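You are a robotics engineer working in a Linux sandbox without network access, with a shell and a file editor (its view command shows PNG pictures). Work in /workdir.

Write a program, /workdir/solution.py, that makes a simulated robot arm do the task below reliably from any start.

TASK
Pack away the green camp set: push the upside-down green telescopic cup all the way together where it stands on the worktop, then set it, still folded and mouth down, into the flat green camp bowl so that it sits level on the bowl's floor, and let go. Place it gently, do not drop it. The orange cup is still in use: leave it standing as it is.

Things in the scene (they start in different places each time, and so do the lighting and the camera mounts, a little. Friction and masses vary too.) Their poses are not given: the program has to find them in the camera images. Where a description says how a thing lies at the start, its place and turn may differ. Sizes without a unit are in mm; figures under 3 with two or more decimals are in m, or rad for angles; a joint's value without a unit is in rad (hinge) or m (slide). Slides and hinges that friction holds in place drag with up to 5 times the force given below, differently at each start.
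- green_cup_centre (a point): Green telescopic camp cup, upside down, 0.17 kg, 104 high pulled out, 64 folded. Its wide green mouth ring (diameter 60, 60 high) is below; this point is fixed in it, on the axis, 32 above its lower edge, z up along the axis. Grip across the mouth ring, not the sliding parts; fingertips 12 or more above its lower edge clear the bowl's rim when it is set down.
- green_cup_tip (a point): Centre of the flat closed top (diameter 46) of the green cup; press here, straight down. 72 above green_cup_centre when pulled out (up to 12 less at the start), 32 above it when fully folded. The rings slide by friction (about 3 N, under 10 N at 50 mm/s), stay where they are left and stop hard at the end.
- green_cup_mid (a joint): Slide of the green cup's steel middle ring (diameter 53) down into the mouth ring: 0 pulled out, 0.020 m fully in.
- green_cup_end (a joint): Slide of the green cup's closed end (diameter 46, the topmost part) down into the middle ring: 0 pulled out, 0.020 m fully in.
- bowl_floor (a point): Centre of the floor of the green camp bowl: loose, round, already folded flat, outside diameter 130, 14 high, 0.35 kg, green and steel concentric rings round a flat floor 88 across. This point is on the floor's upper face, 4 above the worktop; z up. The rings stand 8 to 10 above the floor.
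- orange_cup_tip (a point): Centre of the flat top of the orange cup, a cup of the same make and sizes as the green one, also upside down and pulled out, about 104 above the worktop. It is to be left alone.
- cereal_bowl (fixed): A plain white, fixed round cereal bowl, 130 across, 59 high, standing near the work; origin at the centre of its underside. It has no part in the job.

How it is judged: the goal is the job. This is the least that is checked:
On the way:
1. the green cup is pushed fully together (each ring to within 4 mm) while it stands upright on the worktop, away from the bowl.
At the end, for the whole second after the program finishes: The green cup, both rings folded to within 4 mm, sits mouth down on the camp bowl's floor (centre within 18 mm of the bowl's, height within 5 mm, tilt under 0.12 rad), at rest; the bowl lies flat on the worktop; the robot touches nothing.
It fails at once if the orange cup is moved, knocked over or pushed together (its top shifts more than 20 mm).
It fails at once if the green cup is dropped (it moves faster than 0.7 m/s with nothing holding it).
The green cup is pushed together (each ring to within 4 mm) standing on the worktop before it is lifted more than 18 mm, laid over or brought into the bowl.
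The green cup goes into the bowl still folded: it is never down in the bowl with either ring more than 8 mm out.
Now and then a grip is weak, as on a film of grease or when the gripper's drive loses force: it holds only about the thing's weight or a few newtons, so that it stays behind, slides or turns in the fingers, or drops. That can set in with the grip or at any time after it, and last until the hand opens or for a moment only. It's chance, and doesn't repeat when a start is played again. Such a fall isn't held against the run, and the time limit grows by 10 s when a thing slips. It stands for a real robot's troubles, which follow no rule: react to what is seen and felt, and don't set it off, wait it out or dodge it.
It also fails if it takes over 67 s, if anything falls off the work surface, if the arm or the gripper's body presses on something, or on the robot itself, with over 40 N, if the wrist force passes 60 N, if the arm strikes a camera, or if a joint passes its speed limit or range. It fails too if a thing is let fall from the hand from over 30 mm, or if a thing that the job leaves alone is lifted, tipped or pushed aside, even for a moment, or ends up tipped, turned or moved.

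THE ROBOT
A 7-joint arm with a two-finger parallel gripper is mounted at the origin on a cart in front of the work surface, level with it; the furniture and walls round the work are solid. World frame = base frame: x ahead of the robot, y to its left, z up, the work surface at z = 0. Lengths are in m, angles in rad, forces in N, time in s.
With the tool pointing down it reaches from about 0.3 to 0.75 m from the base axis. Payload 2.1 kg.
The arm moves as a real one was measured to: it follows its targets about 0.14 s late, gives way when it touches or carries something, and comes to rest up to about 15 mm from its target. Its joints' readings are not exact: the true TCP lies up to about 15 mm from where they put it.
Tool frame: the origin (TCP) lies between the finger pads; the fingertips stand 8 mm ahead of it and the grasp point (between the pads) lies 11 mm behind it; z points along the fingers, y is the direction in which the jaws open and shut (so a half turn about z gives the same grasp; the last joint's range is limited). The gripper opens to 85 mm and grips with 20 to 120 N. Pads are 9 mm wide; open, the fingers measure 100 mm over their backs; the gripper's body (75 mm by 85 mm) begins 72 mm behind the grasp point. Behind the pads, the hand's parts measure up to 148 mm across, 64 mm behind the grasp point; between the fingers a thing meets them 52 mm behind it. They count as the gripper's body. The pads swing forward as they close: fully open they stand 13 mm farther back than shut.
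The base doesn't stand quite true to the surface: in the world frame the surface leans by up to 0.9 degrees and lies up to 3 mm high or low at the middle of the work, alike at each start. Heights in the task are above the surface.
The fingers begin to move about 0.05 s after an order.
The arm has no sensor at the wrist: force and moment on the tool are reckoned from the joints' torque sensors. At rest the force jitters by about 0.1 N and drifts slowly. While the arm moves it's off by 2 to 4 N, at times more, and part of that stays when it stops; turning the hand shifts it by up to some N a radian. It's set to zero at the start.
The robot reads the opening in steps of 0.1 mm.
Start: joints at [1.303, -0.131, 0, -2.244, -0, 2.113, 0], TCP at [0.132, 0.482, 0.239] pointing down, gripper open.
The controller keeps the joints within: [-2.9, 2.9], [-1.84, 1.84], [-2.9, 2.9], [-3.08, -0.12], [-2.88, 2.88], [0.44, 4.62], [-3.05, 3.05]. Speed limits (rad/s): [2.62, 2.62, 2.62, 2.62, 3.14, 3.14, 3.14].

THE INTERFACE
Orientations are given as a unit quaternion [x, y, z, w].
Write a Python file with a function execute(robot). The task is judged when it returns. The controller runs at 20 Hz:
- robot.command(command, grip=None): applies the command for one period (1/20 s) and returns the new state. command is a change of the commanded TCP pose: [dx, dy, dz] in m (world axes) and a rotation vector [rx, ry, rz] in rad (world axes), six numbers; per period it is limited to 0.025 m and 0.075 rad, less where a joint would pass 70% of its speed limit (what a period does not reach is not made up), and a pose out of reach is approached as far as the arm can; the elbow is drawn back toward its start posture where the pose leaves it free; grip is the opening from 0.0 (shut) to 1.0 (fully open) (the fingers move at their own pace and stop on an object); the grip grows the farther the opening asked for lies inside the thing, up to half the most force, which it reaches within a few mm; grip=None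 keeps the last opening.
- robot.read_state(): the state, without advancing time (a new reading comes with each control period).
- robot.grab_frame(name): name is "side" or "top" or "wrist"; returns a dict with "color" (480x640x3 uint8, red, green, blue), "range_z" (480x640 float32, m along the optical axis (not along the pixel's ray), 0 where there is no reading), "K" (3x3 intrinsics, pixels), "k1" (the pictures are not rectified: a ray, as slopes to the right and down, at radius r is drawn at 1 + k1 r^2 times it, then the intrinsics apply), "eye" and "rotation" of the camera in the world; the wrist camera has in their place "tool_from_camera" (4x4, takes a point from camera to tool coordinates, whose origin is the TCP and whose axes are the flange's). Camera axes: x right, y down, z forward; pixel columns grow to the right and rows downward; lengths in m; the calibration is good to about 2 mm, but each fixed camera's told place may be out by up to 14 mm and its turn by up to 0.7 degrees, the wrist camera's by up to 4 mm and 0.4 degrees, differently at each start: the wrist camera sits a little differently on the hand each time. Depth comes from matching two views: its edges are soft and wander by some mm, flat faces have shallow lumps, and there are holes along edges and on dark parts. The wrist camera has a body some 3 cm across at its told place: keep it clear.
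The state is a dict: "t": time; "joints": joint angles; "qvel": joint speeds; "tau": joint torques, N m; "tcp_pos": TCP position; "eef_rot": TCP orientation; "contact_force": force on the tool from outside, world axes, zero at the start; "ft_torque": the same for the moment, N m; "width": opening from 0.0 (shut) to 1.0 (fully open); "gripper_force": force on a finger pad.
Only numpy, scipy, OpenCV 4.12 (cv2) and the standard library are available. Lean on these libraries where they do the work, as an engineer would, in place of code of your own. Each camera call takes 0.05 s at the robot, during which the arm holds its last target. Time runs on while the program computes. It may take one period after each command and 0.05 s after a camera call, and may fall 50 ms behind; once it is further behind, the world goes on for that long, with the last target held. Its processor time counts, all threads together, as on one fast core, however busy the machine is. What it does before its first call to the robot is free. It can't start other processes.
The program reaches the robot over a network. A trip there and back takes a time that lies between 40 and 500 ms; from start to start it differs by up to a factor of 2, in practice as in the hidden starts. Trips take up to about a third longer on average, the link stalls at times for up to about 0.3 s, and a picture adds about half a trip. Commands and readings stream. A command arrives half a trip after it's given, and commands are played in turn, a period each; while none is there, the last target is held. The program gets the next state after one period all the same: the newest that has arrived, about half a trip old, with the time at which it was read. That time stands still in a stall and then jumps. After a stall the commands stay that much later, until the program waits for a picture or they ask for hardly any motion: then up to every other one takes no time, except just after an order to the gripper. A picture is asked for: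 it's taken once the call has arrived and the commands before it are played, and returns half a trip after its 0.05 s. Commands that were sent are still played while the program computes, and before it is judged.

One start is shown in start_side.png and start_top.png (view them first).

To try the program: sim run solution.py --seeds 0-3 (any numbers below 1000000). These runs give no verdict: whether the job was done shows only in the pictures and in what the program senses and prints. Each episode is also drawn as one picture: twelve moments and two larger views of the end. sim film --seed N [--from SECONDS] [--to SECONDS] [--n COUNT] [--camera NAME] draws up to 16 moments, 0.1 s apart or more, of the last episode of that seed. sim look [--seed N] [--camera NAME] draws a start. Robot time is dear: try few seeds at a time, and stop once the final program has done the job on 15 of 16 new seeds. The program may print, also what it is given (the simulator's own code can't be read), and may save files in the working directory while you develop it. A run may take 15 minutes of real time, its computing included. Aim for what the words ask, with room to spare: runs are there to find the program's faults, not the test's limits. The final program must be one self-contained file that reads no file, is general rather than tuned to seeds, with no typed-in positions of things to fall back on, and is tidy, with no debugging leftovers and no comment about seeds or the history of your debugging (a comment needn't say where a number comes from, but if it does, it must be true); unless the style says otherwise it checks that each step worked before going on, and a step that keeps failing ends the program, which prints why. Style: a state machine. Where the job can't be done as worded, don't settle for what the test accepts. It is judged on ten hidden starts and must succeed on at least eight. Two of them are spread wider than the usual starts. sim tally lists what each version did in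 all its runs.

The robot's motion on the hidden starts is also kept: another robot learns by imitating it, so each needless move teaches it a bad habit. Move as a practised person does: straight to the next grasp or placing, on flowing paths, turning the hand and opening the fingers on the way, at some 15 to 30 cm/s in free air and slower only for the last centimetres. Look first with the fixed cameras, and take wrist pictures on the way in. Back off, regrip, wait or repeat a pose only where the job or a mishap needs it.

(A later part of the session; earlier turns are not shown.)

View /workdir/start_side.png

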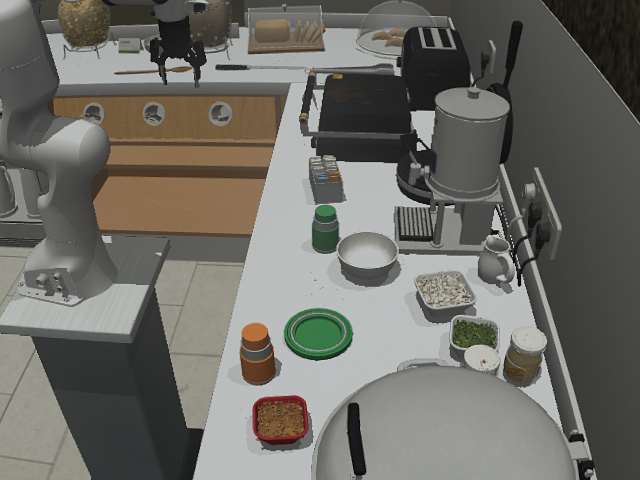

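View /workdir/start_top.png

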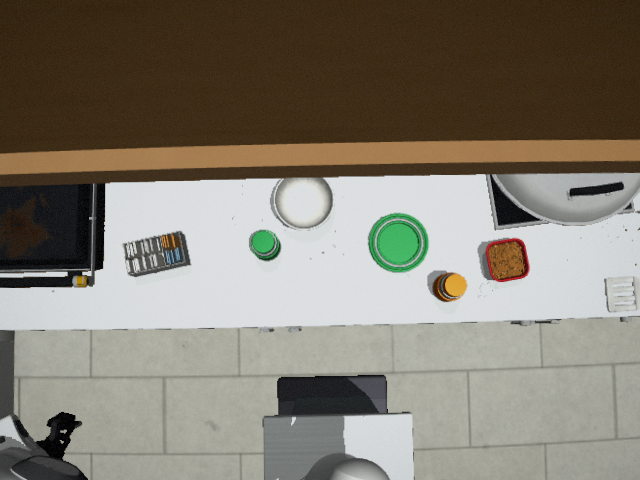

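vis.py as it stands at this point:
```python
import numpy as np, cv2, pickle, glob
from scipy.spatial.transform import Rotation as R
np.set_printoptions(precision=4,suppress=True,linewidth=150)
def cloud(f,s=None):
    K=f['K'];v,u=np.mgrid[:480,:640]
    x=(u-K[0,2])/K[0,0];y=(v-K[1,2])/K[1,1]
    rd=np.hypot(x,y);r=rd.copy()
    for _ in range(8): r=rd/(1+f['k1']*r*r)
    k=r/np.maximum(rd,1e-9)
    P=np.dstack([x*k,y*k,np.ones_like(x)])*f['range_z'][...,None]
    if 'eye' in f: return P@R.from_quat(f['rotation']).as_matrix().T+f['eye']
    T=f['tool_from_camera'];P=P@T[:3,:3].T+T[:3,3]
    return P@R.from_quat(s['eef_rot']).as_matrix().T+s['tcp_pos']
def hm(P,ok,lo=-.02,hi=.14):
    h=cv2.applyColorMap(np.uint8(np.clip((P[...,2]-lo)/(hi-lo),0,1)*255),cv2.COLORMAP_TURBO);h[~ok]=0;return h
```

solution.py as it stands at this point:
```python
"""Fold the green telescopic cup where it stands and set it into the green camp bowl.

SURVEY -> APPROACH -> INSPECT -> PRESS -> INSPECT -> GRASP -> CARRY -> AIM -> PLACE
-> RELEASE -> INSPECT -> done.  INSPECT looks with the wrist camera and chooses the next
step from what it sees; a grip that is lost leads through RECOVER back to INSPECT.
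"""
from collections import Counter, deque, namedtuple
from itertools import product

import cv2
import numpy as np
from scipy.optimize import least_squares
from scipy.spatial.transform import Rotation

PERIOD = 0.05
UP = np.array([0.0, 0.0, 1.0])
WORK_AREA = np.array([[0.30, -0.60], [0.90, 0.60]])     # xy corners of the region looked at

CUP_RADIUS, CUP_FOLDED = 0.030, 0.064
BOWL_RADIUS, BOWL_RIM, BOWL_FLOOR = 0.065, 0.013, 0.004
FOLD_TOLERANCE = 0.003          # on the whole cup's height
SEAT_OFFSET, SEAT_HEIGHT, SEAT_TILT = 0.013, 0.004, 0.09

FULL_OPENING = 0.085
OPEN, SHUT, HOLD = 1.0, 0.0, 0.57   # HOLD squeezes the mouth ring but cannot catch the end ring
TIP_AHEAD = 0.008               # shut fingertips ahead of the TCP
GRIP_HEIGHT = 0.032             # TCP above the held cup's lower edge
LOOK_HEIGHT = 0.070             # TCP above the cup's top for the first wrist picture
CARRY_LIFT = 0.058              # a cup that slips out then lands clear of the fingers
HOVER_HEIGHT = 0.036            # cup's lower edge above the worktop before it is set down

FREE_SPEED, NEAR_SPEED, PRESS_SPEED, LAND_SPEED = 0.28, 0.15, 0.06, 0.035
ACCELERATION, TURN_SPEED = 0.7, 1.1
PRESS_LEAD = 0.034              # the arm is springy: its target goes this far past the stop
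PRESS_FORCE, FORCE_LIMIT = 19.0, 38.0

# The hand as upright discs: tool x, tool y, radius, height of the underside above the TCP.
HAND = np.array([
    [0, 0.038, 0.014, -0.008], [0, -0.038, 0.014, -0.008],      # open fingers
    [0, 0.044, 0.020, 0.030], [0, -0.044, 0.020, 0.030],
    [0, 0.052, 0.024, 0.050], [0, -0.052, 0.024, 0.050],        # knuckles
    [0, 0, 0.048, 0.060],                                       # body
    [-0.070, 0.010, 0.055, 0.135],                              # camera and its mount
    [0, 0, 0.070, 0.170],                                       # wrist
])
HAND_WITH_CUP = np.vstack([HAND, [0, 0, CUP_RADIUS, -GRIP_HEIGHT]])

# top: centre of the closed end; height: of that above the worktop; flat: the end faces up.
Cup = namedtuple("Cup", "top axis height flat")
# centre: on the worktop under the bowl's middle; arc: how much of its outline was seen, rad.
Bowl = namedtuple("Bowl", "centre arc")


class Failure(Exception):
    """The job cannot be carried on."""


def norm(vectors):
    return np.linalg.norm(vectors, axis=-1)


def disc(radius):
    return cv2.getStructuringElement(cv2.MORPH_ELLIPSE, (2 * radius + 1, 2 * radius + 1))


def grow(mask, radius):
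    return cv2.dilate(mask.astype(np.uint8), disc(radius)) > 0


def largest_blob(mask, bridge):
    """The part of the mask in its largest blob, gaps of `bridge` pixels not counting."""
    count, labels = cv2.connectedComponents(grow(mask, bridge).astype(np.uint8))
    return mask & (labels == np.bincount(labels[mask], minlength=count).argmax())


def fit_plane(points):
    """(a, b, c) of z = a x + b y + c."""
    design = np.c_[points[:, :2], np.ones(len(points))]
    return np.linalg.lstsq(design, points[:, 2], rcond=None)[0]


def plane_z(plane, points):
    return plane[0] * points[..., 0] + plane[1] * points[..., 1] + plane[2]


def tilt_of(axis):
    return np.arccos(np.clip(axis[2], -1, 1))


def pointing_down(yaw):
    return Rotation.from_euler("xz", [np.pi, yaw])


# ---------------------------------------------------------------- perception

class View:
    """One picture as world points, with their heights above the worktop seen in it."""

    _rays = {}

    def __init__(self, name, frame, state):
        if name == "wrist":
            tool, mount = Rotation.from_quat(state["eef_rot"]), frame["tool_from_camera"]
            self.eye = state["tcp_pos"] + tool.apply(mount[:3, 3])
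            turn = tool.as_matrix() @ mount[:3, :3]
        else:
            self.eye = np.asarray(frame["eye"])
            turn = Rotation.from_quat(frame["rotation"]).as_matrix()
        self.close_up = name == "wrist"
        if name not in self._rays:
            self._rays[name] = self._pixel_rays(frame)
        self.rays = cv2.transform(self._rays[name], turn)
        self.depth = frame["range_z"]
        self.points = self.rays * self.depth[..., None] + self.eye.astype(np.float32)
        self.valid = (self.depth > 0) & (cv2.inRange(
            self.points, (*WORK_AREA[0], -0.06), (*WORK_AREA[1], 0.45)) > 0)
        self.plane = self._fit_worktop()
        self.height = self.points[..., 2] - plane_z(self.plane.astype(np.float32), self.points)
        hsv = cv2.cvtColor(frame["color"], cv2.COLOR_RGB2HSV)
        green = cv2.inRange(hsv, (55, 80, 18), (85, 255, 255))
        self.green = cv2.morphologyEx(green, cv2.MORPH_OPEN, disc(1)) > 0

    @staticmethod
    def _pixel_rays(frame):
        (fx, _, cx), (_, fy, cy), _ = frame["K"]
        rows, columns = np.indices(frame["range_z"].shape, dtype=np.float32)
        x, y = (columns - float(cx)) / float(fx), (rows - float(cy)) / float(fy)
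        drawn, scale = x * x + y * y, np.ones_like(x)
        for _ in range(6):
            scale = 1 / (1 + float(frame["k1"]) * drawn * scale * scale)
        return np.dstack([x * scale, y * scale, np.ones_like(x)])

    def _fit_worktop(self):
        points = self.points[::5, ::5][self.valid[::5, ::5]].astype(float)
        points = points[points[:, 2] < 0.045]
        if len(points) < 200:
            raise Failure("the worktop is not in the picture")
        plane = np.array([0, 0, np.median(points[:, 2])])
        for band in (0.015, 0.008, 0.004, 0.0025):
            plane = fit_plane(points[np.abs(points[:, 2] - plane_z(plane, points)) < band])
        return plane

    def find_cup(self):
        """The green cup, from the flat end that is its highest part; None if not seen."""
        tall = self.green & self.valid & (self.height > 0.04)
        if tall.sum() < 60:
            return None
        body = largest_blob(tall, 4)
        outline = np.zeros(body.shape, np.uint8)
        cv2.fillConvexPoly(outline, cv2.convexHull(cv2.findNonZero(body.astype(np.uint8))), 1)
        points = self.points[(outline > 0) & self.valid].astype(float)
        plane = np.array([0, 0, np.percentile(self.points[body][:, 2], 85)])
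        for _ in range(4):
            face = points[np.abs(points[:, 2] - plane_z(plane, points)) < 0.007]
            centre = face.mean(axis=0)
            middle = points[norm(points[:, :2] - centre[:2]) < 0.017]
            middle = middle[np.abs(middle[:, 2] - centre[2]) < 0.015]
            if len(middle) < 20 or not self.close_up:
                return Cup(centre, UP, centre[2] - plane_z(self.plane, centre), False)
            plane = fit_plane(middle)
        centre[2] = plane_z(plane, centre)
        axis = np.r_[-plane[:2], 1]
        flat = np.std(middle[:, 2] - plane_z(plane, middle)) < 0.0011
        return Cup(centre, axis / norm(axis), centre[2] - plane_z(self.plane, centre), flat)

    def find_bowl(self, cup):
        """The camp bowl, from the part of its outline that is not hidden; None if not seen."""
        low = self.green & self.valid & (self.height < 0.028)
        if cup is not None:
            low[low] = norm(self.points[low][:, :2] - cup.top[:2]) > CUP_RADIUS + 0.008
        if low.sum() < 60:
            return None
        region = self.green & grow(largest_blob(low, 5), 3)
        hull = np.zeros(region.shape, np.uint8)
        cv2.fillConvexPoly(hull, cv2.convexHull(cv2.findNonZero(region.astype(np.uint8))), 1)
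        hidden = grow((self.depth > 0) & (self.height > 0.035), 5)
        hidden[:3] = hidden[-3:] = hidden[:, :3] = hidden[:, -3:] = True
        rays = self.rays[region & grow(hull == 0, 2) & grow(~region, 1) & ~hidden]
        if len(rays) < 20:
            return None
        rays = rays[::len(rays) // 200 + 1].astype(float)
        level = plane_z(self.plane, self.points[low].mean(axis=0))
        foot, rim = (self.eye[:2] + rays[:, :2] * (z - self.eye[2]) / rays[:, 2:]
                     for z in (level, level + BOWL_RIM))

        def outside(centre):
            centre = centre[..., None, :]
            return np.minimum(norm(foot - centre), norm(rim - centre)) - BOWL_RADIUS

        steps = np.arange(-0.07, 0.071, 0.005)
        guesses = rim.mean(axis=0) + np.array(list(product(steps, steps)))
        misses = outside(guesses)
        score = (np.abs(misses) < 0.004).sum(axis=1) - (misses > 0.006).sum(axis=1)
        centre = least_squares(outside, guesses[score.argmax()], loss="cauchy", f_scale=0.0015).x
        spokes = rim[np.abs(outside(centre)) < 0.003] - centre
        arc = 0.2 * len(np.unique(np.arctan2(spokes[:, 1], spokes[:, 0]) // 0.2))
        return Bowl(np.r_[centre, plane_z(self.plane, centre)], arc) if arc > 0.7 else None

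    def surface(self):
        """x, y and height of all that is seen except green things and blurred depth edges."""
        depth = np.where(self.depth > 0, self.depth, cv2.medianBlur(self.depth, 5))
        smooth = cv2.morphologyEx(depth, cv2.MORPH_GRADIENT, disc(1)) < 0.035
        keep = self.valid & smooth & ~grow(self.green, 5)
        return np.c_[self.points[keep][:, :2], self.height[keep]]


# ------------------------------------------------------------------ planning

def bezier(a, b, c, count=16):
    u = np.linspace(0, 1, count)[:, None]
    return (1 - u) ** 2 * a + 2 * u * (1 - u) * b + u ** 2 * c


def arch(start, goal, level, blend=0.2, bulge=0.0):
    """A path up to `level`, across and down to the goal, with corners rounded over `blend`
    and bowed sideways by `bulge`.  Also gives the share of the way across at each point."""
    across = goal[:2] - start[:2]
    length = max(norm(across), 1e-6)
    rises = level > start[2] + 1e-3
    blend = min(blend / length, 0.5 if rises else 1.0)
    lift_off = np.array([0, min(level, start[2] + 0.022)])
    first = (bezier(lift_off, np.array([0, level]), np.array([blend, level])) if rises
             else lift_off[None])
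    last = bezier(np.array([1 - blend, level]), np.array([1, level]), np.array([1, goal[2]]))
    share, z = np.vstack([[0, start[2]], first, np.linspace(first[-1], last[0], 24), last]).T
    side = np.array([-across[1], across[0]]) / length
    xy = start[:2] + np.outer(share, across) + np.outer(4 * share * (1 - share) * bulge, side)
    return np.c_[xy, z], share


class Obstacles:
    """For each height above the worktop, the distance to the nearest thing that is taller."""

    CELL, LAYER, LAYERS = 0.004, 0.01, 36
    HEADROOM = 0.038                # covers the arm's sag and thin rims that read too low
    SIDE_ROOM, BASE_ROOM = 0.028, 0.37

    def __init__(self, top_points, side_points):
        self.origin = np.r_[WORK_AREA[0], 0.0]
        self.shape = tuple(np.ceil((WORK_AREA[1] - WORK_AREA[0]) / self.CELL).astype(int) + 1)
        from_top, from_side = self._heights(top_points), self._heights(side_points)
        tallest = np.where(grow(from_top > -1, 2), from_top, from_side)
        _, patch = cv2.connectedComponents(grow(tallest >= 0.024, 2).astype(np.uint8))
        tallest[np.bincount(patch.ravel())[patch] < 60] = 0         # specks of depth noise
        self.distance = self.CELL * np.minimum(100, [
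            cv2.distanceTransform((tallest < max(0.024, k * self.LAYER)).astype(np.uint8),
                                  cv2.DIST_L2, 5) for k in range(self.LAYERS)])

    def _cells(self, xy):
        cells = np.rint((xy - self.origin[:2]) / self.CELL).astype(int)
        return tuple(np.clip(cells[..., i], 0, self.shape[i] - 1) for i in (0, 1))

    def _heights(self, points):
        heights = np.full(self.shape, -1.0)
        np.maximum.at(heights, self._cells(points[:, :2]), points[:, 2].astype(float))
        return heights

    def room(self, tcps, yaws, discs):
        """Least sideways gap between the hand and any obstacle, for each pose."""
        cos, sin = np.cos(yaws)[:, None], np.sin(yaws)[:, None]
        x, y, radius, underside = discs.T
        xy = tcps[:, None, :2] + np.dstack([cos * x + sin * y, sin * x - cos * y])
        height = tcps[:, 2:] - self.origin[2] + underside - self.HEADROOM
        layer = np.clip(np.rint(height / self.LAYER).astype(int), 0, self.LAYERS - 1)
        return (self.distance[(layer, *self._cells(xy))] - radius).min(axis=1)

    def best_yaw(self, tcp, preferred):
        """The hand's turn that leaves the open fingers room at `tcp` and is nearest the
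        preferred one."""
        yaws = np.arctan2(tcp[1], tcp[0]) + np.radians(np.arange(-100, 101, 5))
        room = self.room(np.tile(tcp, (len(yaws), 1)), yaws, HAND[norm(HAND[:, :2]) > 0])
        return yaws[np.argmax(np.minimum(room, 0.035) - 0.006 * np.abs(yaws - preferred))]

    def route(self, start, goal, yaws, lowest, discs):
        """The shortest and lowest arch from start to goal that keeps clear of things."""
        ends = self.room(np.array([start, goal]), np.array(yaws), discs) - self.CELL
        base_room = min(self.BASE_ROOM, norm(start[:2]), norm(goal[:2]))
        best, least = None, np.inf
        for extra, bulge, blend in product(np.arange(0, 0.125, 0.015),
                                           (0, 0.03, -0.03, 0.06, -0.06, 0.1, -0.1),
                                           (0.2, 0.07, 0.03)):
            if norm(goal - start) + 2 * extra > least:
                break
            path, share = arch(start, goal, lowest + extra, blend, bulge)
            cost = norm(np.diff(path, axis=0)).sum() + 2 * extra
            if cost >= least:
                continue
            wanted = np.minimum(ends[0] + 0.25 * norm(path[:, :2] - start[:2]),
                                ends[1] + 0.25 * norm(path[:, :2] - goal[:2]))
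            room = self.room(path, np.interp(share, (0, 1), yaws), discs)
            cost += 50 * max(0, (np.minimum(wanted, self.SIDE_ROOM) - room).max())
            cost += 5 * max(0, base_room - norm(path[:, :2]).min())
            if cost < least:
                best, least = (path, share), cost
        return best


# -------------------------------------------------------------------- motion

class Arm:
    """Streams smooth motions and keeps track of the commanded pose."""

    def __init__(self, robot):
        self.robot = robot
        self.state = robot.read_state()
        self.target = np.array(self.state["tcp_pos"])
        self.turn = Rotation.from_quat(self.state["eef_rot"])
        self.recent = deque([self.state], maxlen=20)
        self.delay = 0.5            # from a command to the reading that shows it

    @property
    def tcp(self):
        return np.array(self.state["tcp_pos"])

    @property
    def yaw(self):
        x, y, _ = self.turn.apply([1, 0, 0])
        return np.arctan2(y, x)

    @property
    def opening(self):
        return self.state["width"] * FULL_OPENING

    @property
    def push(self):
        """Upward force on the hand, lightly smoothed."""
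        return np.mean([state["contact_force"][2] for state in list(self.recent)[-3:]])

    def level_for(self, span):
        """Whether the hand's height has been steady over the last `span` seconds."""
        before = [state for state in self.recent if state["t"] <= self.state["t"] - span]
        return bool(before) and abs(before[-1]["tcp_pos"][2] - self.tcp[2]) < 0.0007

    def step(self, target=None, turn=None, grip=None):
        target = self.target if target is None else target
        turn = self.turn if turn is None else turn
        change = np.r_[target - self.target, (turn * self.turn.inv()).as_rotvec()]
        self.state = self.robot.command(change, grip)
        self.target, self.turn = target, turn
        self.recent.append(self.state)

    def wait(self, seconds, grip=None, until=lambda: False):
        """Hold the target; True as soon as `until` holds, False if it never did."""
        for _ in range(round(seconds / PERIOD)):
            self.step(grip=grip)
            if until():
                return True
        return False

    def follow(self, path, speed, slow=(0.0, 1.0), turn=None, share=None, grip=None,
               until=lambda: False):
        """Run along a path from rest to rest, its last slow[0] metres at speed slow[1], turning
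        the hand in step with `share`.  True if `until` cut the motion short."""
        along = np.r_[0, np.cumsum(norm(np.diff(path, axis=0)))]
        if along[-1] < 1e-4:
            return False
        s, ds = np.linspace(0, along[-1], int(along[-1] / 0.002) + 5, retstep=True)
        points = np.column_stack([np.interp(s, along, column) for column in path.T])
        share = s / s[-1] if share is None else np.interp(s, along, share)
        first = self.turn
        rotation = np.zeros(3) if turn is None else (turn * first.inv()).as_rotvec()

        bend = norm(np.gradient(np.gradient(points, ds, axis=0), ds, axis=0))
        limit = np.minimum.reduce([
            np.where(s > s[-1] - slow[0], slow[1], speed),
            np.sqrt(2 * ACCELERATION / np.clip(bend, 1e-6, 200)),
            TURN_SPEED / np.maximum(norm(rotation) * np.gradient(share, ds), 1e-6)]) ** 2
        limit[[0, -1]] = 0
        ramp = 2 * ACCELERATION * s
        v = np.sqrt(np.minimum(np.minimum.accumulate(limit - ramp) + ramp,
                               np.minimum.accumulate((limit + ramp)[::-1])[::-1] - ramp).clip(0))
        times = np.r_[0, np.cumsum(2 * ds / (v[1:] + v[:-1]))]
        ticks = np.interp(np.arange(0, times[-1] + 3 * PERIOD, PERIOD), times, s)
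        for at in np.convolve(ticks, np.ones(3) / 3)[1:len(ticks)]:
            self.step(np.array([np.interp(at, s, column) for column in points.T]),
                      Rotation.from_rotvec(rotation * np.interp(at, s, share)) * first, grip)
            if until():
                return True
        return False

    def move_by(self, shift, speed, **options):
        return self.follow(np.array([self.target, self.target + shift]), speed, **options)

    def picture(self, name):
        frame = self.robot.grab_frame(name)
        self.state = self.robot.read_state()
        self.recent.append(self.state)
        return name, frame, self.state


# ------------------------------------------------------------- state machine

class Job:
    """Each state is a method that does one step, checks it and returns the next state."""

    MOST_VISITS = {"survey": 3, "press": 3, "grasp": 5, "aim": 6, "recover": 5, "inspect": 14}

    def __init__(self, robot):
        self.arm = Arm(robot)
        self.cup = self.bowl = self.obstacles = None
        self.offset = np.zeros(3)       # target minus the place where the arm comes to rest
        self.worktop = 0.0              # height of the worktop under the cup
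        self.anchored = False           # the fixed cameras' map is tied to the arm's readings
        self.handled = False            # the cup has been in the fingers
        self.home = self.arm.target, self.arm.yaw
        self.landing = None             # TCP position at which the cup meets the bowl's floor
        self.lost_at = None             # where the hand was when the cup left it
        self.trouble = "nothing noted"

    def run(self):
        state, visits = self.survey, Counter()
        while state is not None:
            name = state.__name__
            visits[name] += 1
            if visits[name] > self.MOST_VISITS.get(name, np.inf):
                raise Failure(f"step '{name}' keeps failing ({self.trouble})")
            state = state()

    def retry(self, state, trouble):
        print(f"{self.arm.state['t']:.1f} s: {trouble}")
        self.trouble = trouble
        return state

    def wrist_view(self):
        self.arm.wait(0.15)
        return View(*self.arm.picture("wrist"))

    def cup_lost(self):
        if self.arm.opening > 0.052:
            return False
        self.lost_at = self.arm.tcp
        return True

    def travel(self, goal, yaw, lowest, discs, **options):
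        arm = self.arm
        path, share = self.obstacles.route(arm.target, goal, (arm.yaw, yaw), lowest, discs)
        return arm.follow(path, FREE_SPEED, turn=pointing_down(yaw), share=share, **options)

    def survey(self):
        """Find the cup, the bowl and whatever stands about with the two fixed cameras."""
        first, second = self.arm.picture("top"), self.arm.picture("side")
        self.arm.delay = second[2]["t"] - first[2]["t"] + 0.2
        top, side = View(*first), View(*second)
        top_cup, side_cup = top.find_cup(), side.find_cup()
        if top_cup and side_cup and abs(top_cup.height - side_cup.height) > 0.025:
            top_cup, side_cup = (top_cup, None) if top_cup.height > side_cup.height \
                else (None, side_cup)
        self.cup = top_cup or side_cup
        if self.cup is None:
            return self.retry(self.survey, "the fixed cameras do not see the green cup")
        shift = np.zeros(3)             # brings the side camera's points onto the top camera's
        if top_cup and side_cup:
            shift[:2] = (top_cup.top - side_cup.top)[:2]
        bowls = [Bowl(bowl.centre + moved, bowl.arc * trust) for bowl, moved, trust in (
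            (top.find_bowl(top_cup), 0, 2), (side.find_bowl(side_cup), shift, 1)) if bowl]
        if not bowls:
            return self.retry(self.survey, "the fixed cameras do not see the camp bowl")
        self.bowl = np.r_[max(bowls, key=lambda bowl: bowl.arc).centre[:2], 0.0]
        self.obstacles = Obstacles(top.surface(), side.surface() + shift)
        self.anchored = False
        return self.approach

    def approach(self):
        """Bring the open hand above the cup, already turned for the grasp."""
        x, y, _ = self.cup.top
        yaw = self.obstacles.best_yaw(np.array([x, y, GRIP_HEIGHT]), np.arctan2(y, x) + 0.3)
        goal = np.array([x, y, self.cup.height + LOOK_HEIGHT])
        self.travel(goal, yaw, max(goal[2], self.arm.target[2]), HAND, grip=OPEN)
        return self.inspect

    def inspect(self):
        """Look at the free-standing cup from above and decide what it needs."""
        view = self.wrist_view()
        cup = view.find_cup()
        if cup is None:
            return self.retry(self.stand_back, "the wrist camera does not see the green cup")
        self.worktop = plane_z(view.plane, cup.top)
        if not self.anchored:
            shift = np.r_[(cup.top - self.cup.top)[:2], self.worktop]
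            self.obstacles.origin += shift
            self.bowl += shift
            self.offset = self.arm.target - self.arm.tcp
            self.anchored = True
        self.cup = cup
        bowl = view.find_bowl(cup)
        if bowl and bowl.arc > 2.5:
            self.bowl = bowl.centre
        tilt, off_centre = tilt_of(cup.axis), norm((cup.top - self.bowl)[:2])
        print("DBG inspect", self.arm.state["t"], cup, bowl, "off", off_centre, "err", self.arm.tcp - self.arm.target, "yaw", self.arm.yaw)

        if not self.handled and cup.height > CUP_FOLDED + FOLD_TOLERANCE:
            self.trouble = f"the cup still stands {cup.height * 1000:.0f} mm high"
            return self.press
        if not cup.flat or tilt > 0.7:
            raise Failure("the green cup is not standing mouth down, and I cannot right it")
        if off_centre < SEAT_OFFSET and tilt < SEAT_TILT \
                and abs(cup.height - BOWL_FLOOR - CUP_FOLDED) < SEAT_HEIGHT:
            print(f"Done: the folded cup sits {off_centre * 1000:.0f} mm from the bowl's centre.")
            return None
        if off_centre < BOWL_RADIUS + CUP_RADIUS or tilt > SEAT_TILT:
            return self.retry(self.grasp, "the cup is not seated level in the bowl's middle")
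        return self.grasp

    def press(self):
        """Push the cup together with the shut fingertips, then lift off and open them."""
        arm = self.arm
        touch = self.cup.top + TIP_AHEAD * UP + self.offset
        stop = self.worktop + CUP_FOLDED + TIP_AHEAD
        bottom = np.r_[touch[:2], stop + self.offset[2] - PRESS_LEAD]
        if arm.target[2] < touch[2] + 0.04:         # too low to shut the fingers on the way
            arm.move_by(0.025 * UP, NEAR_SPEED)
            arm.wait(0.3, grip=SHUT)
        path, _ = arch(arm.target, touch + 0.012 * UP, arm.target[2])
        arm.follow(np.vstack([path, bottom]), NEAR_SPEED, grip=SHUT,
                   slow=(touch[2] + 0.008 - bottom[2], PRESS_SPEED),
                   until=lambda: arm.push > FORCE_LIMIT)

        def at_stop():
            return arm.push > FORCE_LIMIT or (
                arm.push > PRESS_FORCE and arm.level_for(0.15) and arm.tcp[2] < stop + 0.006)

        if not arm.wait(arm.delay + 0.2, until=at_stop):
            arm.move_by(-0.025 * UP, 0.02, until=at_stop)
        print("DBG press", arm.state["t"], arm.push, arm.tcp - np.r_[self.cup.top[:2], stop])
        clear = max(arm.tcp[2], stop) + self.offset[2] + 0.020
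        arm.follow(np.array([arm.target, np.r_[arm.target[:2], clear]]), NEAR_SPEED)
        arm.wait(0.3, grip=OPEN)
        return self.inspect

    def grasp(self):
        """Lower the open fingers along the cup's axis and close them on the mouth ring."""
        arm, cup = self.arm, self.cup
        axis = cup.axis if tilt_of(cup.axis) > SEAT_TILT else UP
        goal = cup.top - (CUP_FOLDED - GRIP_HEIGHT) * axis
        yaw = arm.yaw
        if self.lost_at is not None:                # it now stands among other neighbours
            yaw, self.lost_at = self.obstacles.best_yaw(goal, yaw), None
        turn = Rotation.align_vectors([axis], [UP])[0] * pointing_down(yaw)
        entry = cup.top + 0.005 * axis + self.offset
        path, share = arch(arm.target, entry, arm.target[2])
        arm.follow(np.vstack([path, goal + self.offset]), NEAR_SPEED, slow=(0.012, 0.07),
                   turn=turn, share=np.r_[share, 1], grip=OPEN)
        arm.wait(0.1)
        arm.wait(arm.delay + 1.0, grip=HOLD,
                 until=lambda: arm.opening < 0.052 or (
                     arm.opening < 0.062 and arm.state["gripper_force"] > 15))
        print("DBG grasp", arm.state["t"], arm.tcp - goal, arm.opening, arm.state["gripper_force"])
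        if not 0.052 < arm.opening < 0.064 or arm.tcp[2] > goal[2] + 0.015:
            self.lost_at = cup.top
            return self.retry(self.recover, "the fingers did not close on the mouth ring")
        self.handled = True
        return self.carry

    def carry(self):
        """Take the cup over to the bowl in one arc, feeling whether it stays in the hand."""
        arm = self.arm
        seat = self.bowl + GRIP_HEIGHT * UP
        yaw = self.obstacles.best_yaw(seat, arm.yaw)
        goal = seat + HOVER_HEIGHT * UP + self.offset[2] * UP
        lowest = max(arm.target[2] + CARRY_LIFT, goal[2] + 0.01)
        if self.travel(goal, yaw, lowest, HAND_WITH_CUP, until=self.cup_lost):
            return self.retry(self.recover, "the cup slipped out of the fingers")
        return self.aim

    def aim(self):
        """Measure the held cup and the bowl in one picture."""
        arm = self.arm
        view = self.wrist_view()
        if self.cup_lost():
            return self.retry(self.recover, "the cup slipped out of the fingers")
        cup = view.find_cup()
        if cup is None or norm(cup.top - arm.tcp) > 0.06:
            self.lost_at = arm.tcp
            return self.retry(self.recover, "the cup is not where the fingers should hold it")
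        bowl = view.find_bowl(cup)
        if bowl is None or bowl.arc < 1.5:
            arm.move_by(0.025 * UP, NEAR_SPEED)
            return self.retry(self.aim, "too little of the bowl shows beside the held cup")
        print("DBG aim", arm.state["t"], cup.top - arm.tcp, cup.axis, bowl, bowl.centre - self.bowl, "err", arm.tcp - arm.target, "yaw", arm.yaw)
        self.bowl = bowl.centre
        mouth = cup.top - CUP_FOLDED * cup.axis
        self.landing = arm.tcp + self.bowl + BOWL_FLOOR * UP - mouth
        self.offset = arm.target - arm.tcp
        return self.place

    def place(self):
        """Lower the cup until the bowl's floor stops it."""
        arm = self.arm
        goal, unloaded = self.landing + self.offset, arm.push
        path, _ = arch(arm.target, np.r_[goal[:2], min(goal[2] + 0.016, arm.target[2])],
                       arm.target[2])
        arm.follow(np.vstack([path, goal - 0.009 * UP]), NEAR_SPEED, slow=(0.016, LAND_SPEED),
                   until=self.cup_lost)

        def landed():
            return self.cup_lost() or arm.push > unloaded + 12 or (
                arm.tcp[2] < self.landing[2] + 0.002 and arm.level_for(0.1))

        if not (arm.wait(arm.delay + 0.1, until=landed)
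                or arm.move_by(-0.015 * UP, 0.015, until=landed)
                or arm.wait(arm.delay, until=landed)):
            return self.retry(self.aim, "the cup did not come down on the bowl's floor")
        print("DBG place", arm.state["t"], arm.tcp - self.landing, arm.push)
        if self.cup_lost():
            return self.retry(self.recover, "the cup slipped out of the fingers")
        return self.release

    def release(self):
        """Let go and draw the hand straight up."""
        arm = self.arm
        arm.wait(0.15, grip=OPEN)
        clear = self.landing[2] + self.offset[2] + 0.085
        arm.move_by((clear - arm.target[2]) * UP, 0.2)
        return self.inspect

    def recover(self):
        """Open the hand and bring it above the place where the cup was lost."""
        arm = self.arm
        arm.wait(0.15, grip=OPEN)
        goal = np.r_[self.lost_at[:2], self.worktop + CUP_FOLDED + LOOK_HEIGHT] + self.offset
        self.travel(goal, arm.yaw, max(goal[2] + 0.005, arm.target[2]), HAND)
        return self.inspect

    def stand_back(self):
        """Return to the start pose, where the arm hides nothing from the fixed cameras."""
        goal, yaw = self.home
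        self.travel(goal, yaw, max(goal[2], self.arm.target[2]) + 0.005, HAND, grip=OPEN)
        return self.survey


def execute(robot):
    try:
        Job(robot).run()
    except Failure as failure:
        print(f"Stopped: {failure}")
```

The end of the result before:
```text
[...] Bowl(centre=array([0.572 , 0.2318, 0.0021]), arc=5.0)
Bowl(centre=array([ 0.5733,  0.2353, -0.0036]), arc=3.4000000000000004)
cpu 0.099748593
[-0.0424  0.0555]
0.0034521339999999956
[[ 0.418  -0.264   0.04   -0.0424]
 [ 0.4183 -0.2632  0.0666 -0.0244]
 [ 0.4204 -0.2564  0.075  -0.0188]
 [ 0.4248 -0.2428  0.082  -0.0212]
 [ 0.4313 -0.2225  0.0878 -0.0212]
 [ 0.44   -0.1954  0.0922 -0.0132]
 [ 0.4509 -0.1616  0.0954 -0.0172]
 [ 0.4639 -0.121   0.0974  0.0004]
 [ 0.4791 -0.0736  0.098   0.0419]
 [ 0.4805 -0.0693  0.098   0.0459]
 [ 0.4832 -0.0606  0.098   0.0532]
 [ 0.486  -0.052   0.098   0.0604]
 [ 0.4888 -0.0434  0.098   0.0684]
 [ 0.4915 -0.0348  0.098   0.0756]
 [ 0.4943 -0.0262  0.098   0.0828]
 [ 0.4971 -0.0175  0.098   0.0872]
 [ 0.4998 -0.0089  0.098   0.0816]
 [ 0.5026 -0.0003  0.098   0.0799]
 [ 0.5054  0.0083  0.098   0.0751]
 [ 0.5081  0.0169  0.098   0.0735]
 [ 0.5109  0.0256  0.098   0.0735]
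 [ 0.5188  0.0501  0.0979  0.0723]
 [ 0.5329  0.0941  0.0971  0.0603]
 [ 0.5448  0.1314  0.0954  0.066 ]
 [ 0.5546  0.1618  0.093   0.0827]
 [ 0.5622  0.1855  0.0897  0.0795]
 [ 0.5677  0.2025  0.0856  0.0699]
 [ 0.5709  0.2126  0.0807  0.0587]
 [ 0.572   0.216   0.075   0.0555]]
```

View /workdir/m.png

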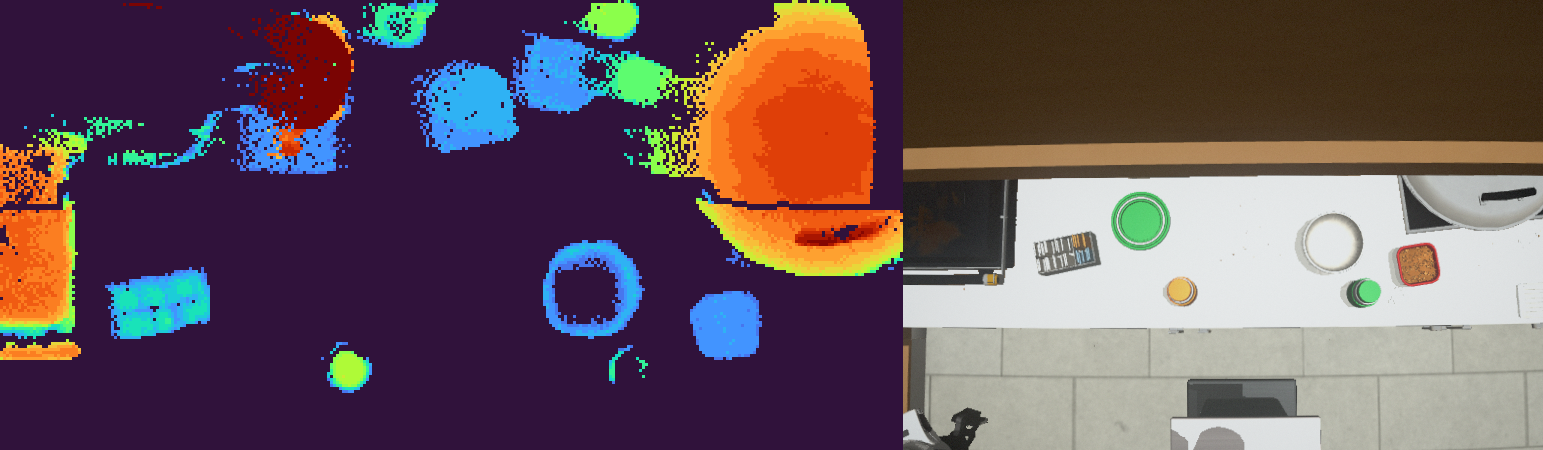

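```bash
cd /workdir; python3 - <<'E'
s=open('solution.py').read()
def rep(a,b):
    global s
    assert s.count(a)==1,a
    s=s.replace(a,b)
def between(a,b,new):
    global s
    i=s.index(a);j=s.index(b,i);s=s[:i]+new+s[j:]
rep("(55, 80, 18)","(55, 65, 18)")
between("    def surface(self):","# ------------------------------------------------------------------ planning",'''    def surface(self, cup):
        """x, y and height of all that is seen, without the cup and blurred depth edges."""
        depth = np.where(self.depth > 0, self.depth, cv2.medianBlur(self.depth, 5))
        smooth = cv2.morphologyEx(depth, cv2.MORPH_GRADIENT, disc(1)) < 0.035
        keep = self.valid & smooth & ~grow(self.green, 5)
        points = np.c_[self.points[keep][:, :2], self.height[keep]]
        if cup is not None:
            points[norm(points[:, :2] - cup.top[:2]) < CUP_RADIUS + 0.014, 2] = 0
        return points


''')
rep("top.surface(), side.surface() + shift","top.surface(top_cup), side.surface(side_cup) + shift")
rep("count=16","count=24")
rep("np.array([0, min(level, start[2] + 0.022)])","np.array([0, start[2] + np.clip(0.65 * (level - start[2]), 0, 0.04)])")
between("        ends = self.room(","        base_room =","        ends = np.maximum(0, self.room(np.array([start, goal]), np.array(yaws), discs) - self.CELL)\n")
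rep("""            cost = norm(np.diff(path, axis=0)).sum() + 2 * extra
""","""            cost = norm(np.diff(path, axis=0)).sum() + 2 * extra
""")
rep("""            cost += 50 * max(0, (np.minimum(wanted, self.SIDE_ROOM) - room).max())
""","""            lacking = np.maximum(0, np.minimum(wanted, self.SIDE_ROOM) - room)
            cost += 1000 * lacking[1:] @ norm(np.diff(path[:, :2], axis=0))
""")
rep("HAND_WITH_CUP = np.vstack([HAND, [0, 0, CUP_RADIUS, -GRIP_HEIGHT]])\n","")
rep('''def pointing_down(yaw):''','''def hand_with_cup(hang):
    """The hand's discs and that of a cup whose lower edge is `hang` below the TCP."""
    return np.vstack([HAND, [0, 0, CUP_RADIUS, -hang]])


def pointing_down(yaw):''')
rep("0.013, 0.004, 0.09","0.015, 0.004, 0.09")
rep("CARRY_LIFT = 0.058              # a cup that slips out then lands clear of the fingers","CARRY_HEIGHT = 0.062            # a cup that slips out from here lands clear of the fingers")
rep("HOVER_HEIGHT = 0.036 ","HOVER_HEIGHT = 0.048 ")
rep("FREE_SPEED, NEAR_SPEED, PRESS_SPEED, LAND_SPEED = 0.28, 0.15, 0.06, 0.035","FREE_SPEED, CARRY_SPEED, NEAR_SPEED, PRESS_SPEED, LAND_SPEED = 0.28, 0.23, 0.15, 0.06, 0.035")
rep("TIP_AHEAD =","EMPTY_OPENING = 0.052           # less than this under HOLD: nothing is between the pads\nFIRM_FORCE = 45.0               # a sound grip presses the pads harder than this\nTIP_AHEAD =")
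rep("            self.offset = self.arm.target - self.arm.tcp\n","            # Sideways, most of the error is friction that lets go when the arm next moves.\n            self.offset = (self.arm.target - self.arm.tcp) * (0.4, 0.4, 1)\n")
rep("if self.arm.opening > 0.052:","if self.arm.opening > EMPTY_OPENING:")
rep("def travel(self, goal, yaw, lowest, discs, **options):","def travel(self, goal, yaw, lowest, discs=HAND, speed=FREE_SPEED, **options):")
rep("arm.follow(path, FREE_SPEED, turn","arm.follow(path, speed, turn")
s=s.replace(", HAND, grip=OPEN)",", grip=OPEN)").replace("arm.target[2]), HAND)","arm.target[2]))")
rep('''    @property
    def push(self):''','''    @property
    def firm(self):
        return self.state["gripper_force"] > FIRM_FORCE

    @property
    def push(self):''')
rep("        self.home =","        self.hang = GRIP_HEIGHT         # TCP above the lower edge of the held cup\n        self.home =")
rep('{"survey": 3, "press": 3, "grasp": 5, "aim": 6, "recover": 5, "inspect": 14}','{"survey": 3, "press": 3, "reach": 5, "grip": 7, "check_grip": 6, "aim": 6,\n                   "recover": 7}')
s=s.replace("self.grasp","self.reach")
rep("        if not cup.flat or tilt > 0.7:",'''        if norm((cup.top - self.arm.tcp)[:2]) > 0.035:
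            self.lost_at = cup.top
            return self.retry(self.recover, "the cup has ended up to one side of the hand")
        if not cup.flat or tilt > 0.7:''')
between("    def grasp(self):","    def place(self):",'''    def reach(self):
        """Lower the open fingers along the cup's axis until they flank the mouth ring."""
        arm, cup = self.arm, self.cup
        axis = cup.axis if tilt_of(cup.axis) > SEAT_TILT else UP
        goal = cup.top - (CUP_FOLDED - GRIP_HEIGHT) * axis
        yaw = self.obstacles.best_yaw(goal, arm.yaw) if self.handled else arm.yaw
        turn = Rotation.align_vectors([axis], [UP])[0] * pointing_down(yaw)
        path, share = arch(arm.target, cup.top + 0.008 * axis + self.offset, arm.target[2])
        arm.follow(np.vstack([path, goal + self.offset]), NEAR_SPEED, slow=(0.012, 0.07),
                   turn=turn, share=np.r_[share, 1], grip=OPEN)
        return self.grip

    def grip(self):
        """Close the fingers, slowly over the last millimetres, and feel whether they hold."""
        arm = self.arm
        for opening in (0.9, 0.82, 0.75, 0.71, 0.68, 0.65, 0.61):
            arm.step(grip=opening)
        arm.wait(arm.delay + 0.5, grip=HOLD, until=lambda: arm.firm or self.cup_lost())
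        print("DBG grasp", arm.state["t"], arm.tcp - self.cup.top, arm.opening, arm.state["gripper_force"])
        self.handled, self.hang = True, GRIP_HEIGHT
        if not EMPTY_OPENING < arm.opening < 0.064 or arm.tcp[2] > self.cup.top[2] - 0.015:
            self.lost_at = self.cup.top
            return self.retry(self.recover, "the fingers did not close on the mouth ring")
        if not arm.firm:
            arm.wait(0.3, grip=OPEN)
            return self.retry(self.grip, "the grip is weak")
        return self.carry

    def carry(self):
        """Take the cup over to the bowl in one arc, feeling for any change in the grip."""
        arm = self.arm
        opening, firm = arm.opening, arm.firm
        seat = self.bowl + (self.hang + self.offset[2]) * UP
        yaw = self.obstacles.best_yaw(self.bowl + self.hang * UP, arm.yaw)
        lowest = max(arm.target[2], seat[2] + CARRY_HEIGHT)

        def slipping():
            return self.cup_lost() or arm.firm < firm or arm.opening < opening - 0.0018

        if self.travel(seat + HOVER_HEIGHT * UP, yaw, lowest, hand_with_cup(self.hang + 0.01),
                       CARRY_SPEED, until=slipping):
            if arm.opening < EMPTY_OPENING:
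                return self.retry(self.recover, "the cup slipped out of the fingers")
            return self.retry(self.check_grip, "the grip gave way")
        return self.aim

    def held_cup(self):
        """A wrist picture and the cup in it, or None for the cup if the hand has lost it."""
        before = self.arm.tcp
        view = self.wrist_view()
        cup = view.find_cup()
        if self.arm.opening < EMPTY_OPENING or cup is None or norm(cup.top - self.arm.tcp) > 0.06:
            self.lost_at = cup.top if cup else before
            return view, None
        self.hang = self.arm.tcp[2] - cup.top[2] + CUP_FOLDED
        return view, cup

    def check_grip(self):
        """After a slip: carry on, or put the cup down for a fresh grip if there is room."""
        arm = self.arm
        view, cup = self.held_cup()
        if cup is None:
            return self.retry(self.recover, "the cup slipped out of the fingers")
        to_bowl = norm((cup.top - self.bowl)[:2])
        if to_bowl < 0.03:
            return self.aim
        landing = np.r_[arm.tcp[:2], plane_z(view.plane, cup.top) + self.hang]
        room = self.obstacles.room(landing[None], np.array([arm.yaw]), hand_with_cup(self.hang))
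        sound = arm.firm and self.hang < GRIP_HEIGHT + 0.015 and tilt_of(cup.axis) < 0.2
        if sound or room[0] < 0.005 or to_bowl < BOWL_RADIUS + CUP_RADIUS + 0.01:
            return self.carry
        self.landing = landing
        self.offset = arm.target - arm.tcp
        return self.place

    def aim(self):
        """Measure the held cup and the bowl in one picture."""
        arm = self.arm
        view, cup = self.held_cup()
        if cup is None:
            return self.retry(self.recover, "the cup slipped out of the fingers")
        bowl = view.find_bowl(cup)
        if bowl is None or bowl.arc < 1.5:
            arm.move_by(0.025 * UP, NEAR_SPEED)
            return self.retry(self.aim, "too little of the bowl shows beside the held cup")
        print("DBG aim", arm.state["t"], cup.top - arm.tcp, cup.axis, bowl, bowl.centre - self.bowl, "err", arm.tcp - arm.target, "yaw", arm.yaw)
        self.bowl = bowl.centre
        mouth = cup.top - CUP_FOLDED * cup.axis
        self.landing = arm.tcp + self.bowl + BOWL_FLOOR * UP - mouth
        self.offset = arm.target - arm.tcp
        return self.place

''')
rep('''"""Lower the cup until the bowl's floor stops it."""''','''"""Lower the cup until what is under it takes its weight."""''')
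rep('''"the cup did not come down on the bowl's floor"''','''"the cup did not come down where it should"''')
rep("cup meets the bowl's floor","held cup touches down")
rep('''        clear = self.landing[2] + self.offset[2] + 0.085
''','''        clear = self.landing[2] - self.hang + self.offset[2] + CUP_FOLDED + 0.05
''')
between("SURVEY ->",'"""\nfrom','''SURVEY -> APPROACH -> INSPECT -> PRESS -> INSPECT -> REACH -> GRIP -> CARRY -> AIM -> PLACE
-> RELEASE -> INSPECT -> done.  INSPECT looks with the wrist camera and chooses the next step
from what it sees.  A grip that gives way leads to CHECK_GRIP, a lost cup to RECOVER.
''')
open('solution.py','w').write(s)
E
cat > o3.py <<'E'
from vis import *
import solution as S,sys,time
# replay the planner on recorded fixed-camera frames
I=[]
for p in sorted(glob.glob('d/r*'))[-int(sys.argv[1]):]:
    log,fr=pickle.load(open(p,'rb'));o={n:f for n,f,s,k in fr[:2]}
    top,side=S.View('top',o['top'],None),S.View('side',o['side'],None)
    a,b=top.find_cup(),side.find_cup();sh=np.r_[(a.top-b.top)[:2],0]
    ob=S.Obstacles(top.surface(a),side.surface(b)+sh)
    bw=top.find_bowl(a);bw=bw.centre if bw else side.find_bowl(b).centre+sh
    st=np.r_[a.top[:2],.036];g=np.r_[bw[:2],.084]
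    y0=ob.best_yaw(st,np.arctan2(st[1],st[0])+.3);y1=ob.best_yaw(g-[0,0,.05],y0)
    t=time.process_time();P,shr=ob.route(st,g,(y0,y1),.098,S.hand_with_cup(.042));t=time.process_time()-t
    im=cv2.resize(cv2.applyColorMap(np.uint8(np.clip((ob.distance==0).sum(0)[::-1,::-1]*12,0,255)),cv2.COLORMAP_TURBO),None,fx=2,fy=2,interpolation=0)
    px=lambda q:(int((.6-q[1])*500),int((.9-q[0])*500))
    for q in P: cv2.circle(im,px(q),1,(255,255,255))
    for q,y in((st,y0),(g,y1)):
        for x,yy,r,_ in S.hand_with_cup(0)[[0,1,4,5,7,9]]: cv2.circle(im,px(q[:2]+[np.cos(y)*x+np.sin(y)*yy,np.sin(y)*x-np.cos(y)*yy]),int(r*500),(0,255,0))
    cv2.putText(im,'lift %.0f cpu %.2f'%(P[:,2].max()*1000-36,t),(5,295),0,.5,(255,255,255));I.append(im)
I+=[I[0]*0]*(-len(I)%3)
cv2.imwrite('m.png',np.vstack([np.hstack(I[i:i+3]) for i in range(0,len(I),3)]))
E
OMP_NUM_THREADS=1 python3 o3.py 6
python3 -c "
from vis import *
for i in range(9,57):
    im=cv2.imread(f'pics/look_{i}.png');h=cv2.cvtColor(im,cv2.COLOR_BGR2HSV);m=cv2.inRange(h,(50,45,18),(90,255,255))>0
    m=cv2.erode(m.astype('u1'),np.ones((3,3)))>0
    print(i,m.sum(),np.percentile(h[m],[2,50,98],axis=0).T.astype(int).tolist())
" | awk 'NR%3==0'
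```

View /workdir/m.png

```text
11 2167 [[68, 69, 70], [176, 185, 198], [87, 158, 165]]
14 2681 [[66, 67, 68], [132, 145, 152], [51, 136, 142]]
17 2248 [[66, 67, 68], [155, 172, 188], [122, 176, 190]]
20 1976 [[65, 66, 68], [134, 147, 156], [46, 92, 119]]
23 607 [[61, 64, 65], [80, 138, 153], [120, 177, 183]]
26 1905 [[65, 66, 68], [127, 143, 150], [52, 109, 129]]
29 2119 [[64, 68, 69], [95, 168, 189], [88, 149, 159]]
32 2681 [[66, 67, 68], [133, 144, 149], [50, 118, 123]]
35 2206 [[66, 67, 69], [171, 186, 204], [55, 133, 138]]
38 2525 [[66, 67, 68], [134, 146, 153], [48, 131, 143]]
41 2048 [[67, 68, 69], [135, 159, 169], [103, 162, 172]]
44 2560 [[66, 66, 68], [133, 144, 153], [51, 103, 110]]
47 672 [[66, 67, 68], [163, 173, 193], [65, 162, 169]]
50 2132 [[67, 68, 69], [135, 142, 150], [57, 87, 92]]
53 2166 [[69, 70, 71], [164, 186, 201], [122, 210, 219]]
56 2834 [[65, 66, 67], [72, 117, 125], [76, 117, 122]]
```

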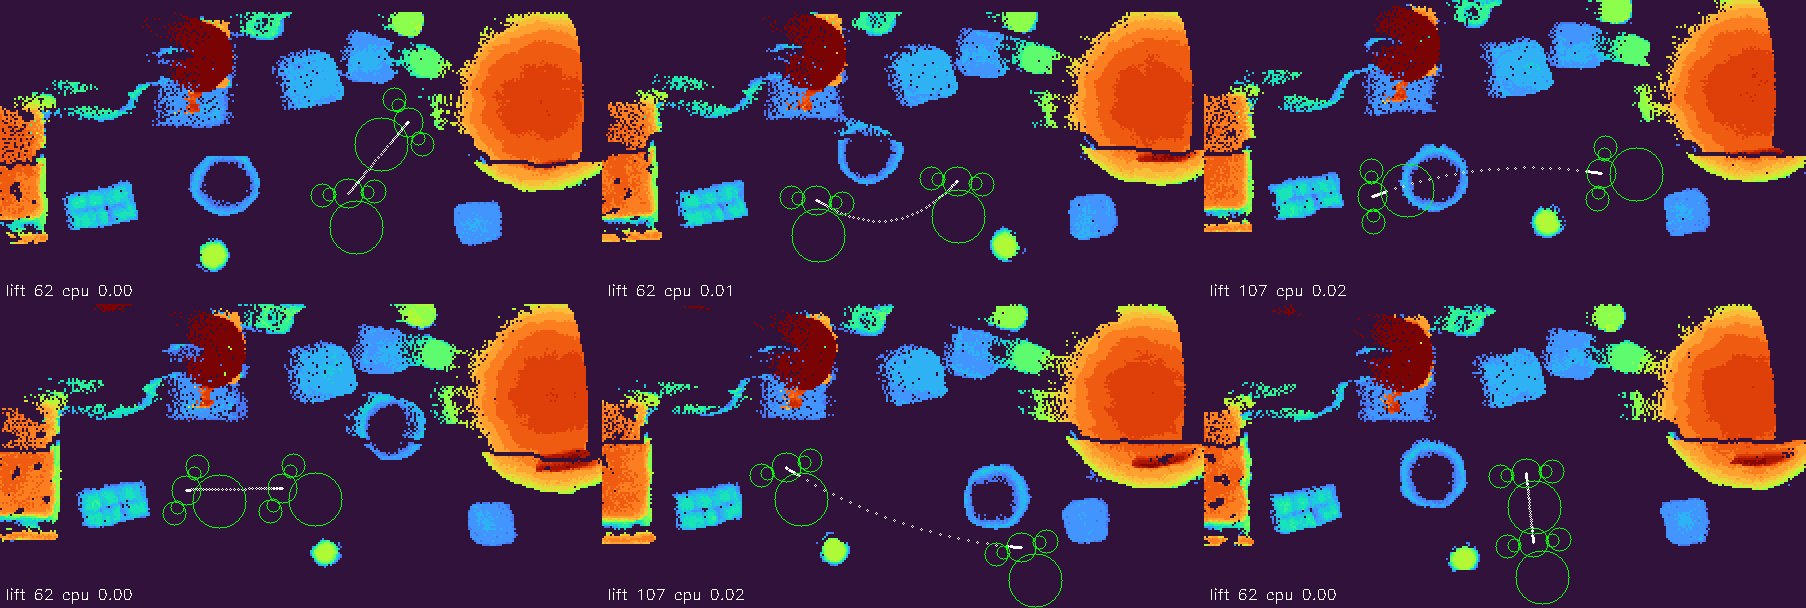

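```bash
cd /workdir; cat > inj.sh <<'E'
(cat solution.py; echo "np.set_printoptions(precision=4,suppress=True,linewidth=200,legacy='1.25')"; cat rec.txt; cat <<EE
_c=_Rec.command
def _cmd(s,c,grip=None):
    if not hasattr(s,'n'):
        if grip is None and s.log and s.log[-1][1]==HOLD: s.n=0
    else:
        s.n+=1
        if $2<=s.n<$2+$3: grip=0.72
        if s.n==$2+$3 and grip is None: grip=HOLD
    return _c(s,c,grip)
_Rec.command=_cmd
EE
) > dev.py; sim run dev.py --seeds $1
E
sh inj.sh 15 3 14; sh inj.sh 6 26 6
```

```text
seed 15: ran (24.35 s, 0.16 s of it while the program computed)
  peaks (forces smoothed over 0.04 s; joint_speed as a share of its limit): {'wrist_N': 27.39, 'joint_speed': 0.34}
  printed:
    DBG inspect 5.0583 Cup(top=array([ 0.4131, -0.2559,  0.1058]), axis=array([-0.0282, -0.0059,  0.9996]), height=0.10161033830923971, flat=True) None off 0.49762055376984704 err [-0.0041  0.0043 -0.0032] yaw 0.25972187166376226
    DBG press 7.5917 28.944376863419393 [ 0.003  -0.0011 -0.0019]
    DBG inspect 9.5083 Cup(top=array([ 0.4142, -0.2601,  0.0684]), axis=array([-0.0266, -0.008 ,  0.9996]), height=0.06380444155732154, flat=True) None off 0.5012169123299927 err [ 0.0036  0.0024 -0.0072] yaw 0.25972187166376226
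    DBG grasp 10.925 [-0.0001  0.0014 -0.0303] 0.05734514051522248 65.45865163207054
    11.6 s: the grip gave way
    DBG place 12.7917 [-0.004   0.0014 -0.0036] 2.0907569799289507
    12.8 s: the cup slipped out of the fingers
    DBG inspect 14.05 Cup(top=array([ 0.4162, -0.2605,  0.0686]), axis=array([-0.0214, -0.0031,  0.9998]), height=0.06384266153860121, flat=True) None off 0.5009856239065371 err [ 0.0053  0.0024 -0.006 ] yaw 0.2540357841229541
    DBG grasp 15.9 [-0.0078  0.0013 -0.0344] 0.05700175644028103 62.541297557763755
    DBG aim 19.825 [ 0.003  -0.0015  0.034 ] [-0.0162 -0.0187  0.9997] Bowl(centre=array([0.5873, 0.2223, 0.0123]), arc=2.8000000000000003) [0.014  0.007  0.0082] err [-0.0054 -0.0019 -0.0081] yaw 0.7954845671183421
    DBG place 21.2 [-0.001  -0.0032 -0.0024] 1.5485051113935722
    DBG inspect 22.8417 Cup(top=array([0.5878, 0.2217, 0.0778]), axis=array([-0.0183, -0.0175,  0.9997]), height=0.06774688390394694, flat=True) Bowl(centre=array([0.5823, 0.2219, 0.01  ]), arc=6.4) off 0.005511758838662299 err [ 0.0038 -0.0017 -0.0014] yaw 0.7954845671183421
    Done: the folded cup sits 6 mm from the bowl's centre.
    /workdir/d/r1799224969995694434.pkl
seed 15 drawn, picture: /workdir/pics/film_11_15.png
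1 run
seed 6: ran (21.48 s, 0.12 s of it while the program computed)
  peaks (forces smoothed over 0.04 s; joint_speed as a share of its limit): {'wrist_N': 22.2, 'joint_speed': 0.21}
  printed:
    DBG inspect 3.8417 Cup(top=array([0.5071, 0.1792, 0.1069]), axis=array([-0.023 , -0.0158,  0.9996]), height=0.09626000767177154, flat=True) Bowl(centre=array([ 0.5418, -0.1051,  0.0058]), arc=4.2) off 0.28637292598069153 err [-0.0041 -0.0027 -0.005 ] yaw -0.10825651639317432
    DBG press 6.0167 19.410737352810337 [ 0.001  -0.0006 -0.0045]
    DBG inspect 7.6583 Cup(top=array([0.5078, 0.1788, 0.0728]), axis=array([-0.0139, -0.0156,  0.9998]), height=0.06379376630521912, flat=True) Bowl(centre=array([ 0.5394, -0.1082,  0.0053]), arc=2.6) off 0.2887318247187339 err [ 0.0018  0.0032 -0.0067] yaw -0.10825651639317432
    DBG grasp 9.0667 [-0.0003  0.0012 -0.0291] 0.05711621779859485 64.85597111284733
    10.8 s: the grip gave way
    11.4 s: the cup slipped out of the fingers
    DBG inspect 13.2333 Cup(top=array([ 0.4517, -0.0104,  0.0704]), axis=array([-0.0192, -0.0066,  0.9998]), height=0.06383818373618547, flat=True) Bowl(centre=array([ 0.5445, -0.1086,  0.0075]), arc=3.2) off 0.13517498518227336 err [ 0.0036  0.0023 -0.0055] yaw -0.11039326391409554
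    DBG grasp 15.0917 [-0.0004  0.0011 -0.0275] 0.057230679156908666 63.65895364433527
    DBG aim 17.3 [-0.0005  0.0019  0.0271] [-0.0186  0.0081  0.9998] Bowl(centre=array([ 0.5464, -0.108 ,  0.0085]), arc=3.2) [0.0018 0.0007 0.001 ] err [-0.005   0.0002 -0.0062] yaw -0.109662667804392
    DBG place 18.5167 [-0.0028  0.0006 -0.0007] 5.128686266580583
    DBG inspect 20.0583 Cup(top=array([ 0.5437, -0.1066,  0.0756]), axis=array([-0.0161, -0.0046,  0.9999]), height=0.06779662785240356, flat=True) Bowl(centre=array([ 0.543 , -0.1075,  0.0078]), arc=6.4) off 0.0010852019725777274 err [ 0.0034  0.0014 -0.002 ] yaw -0.109662667804392
    Done: the folded cup sits 1 mm from the bowl's centre.
    /workdir/d/r1799224998301290193.pkl
seed 6 drawn, picture: /workdir/pics/film_12_6.png
1 run
```

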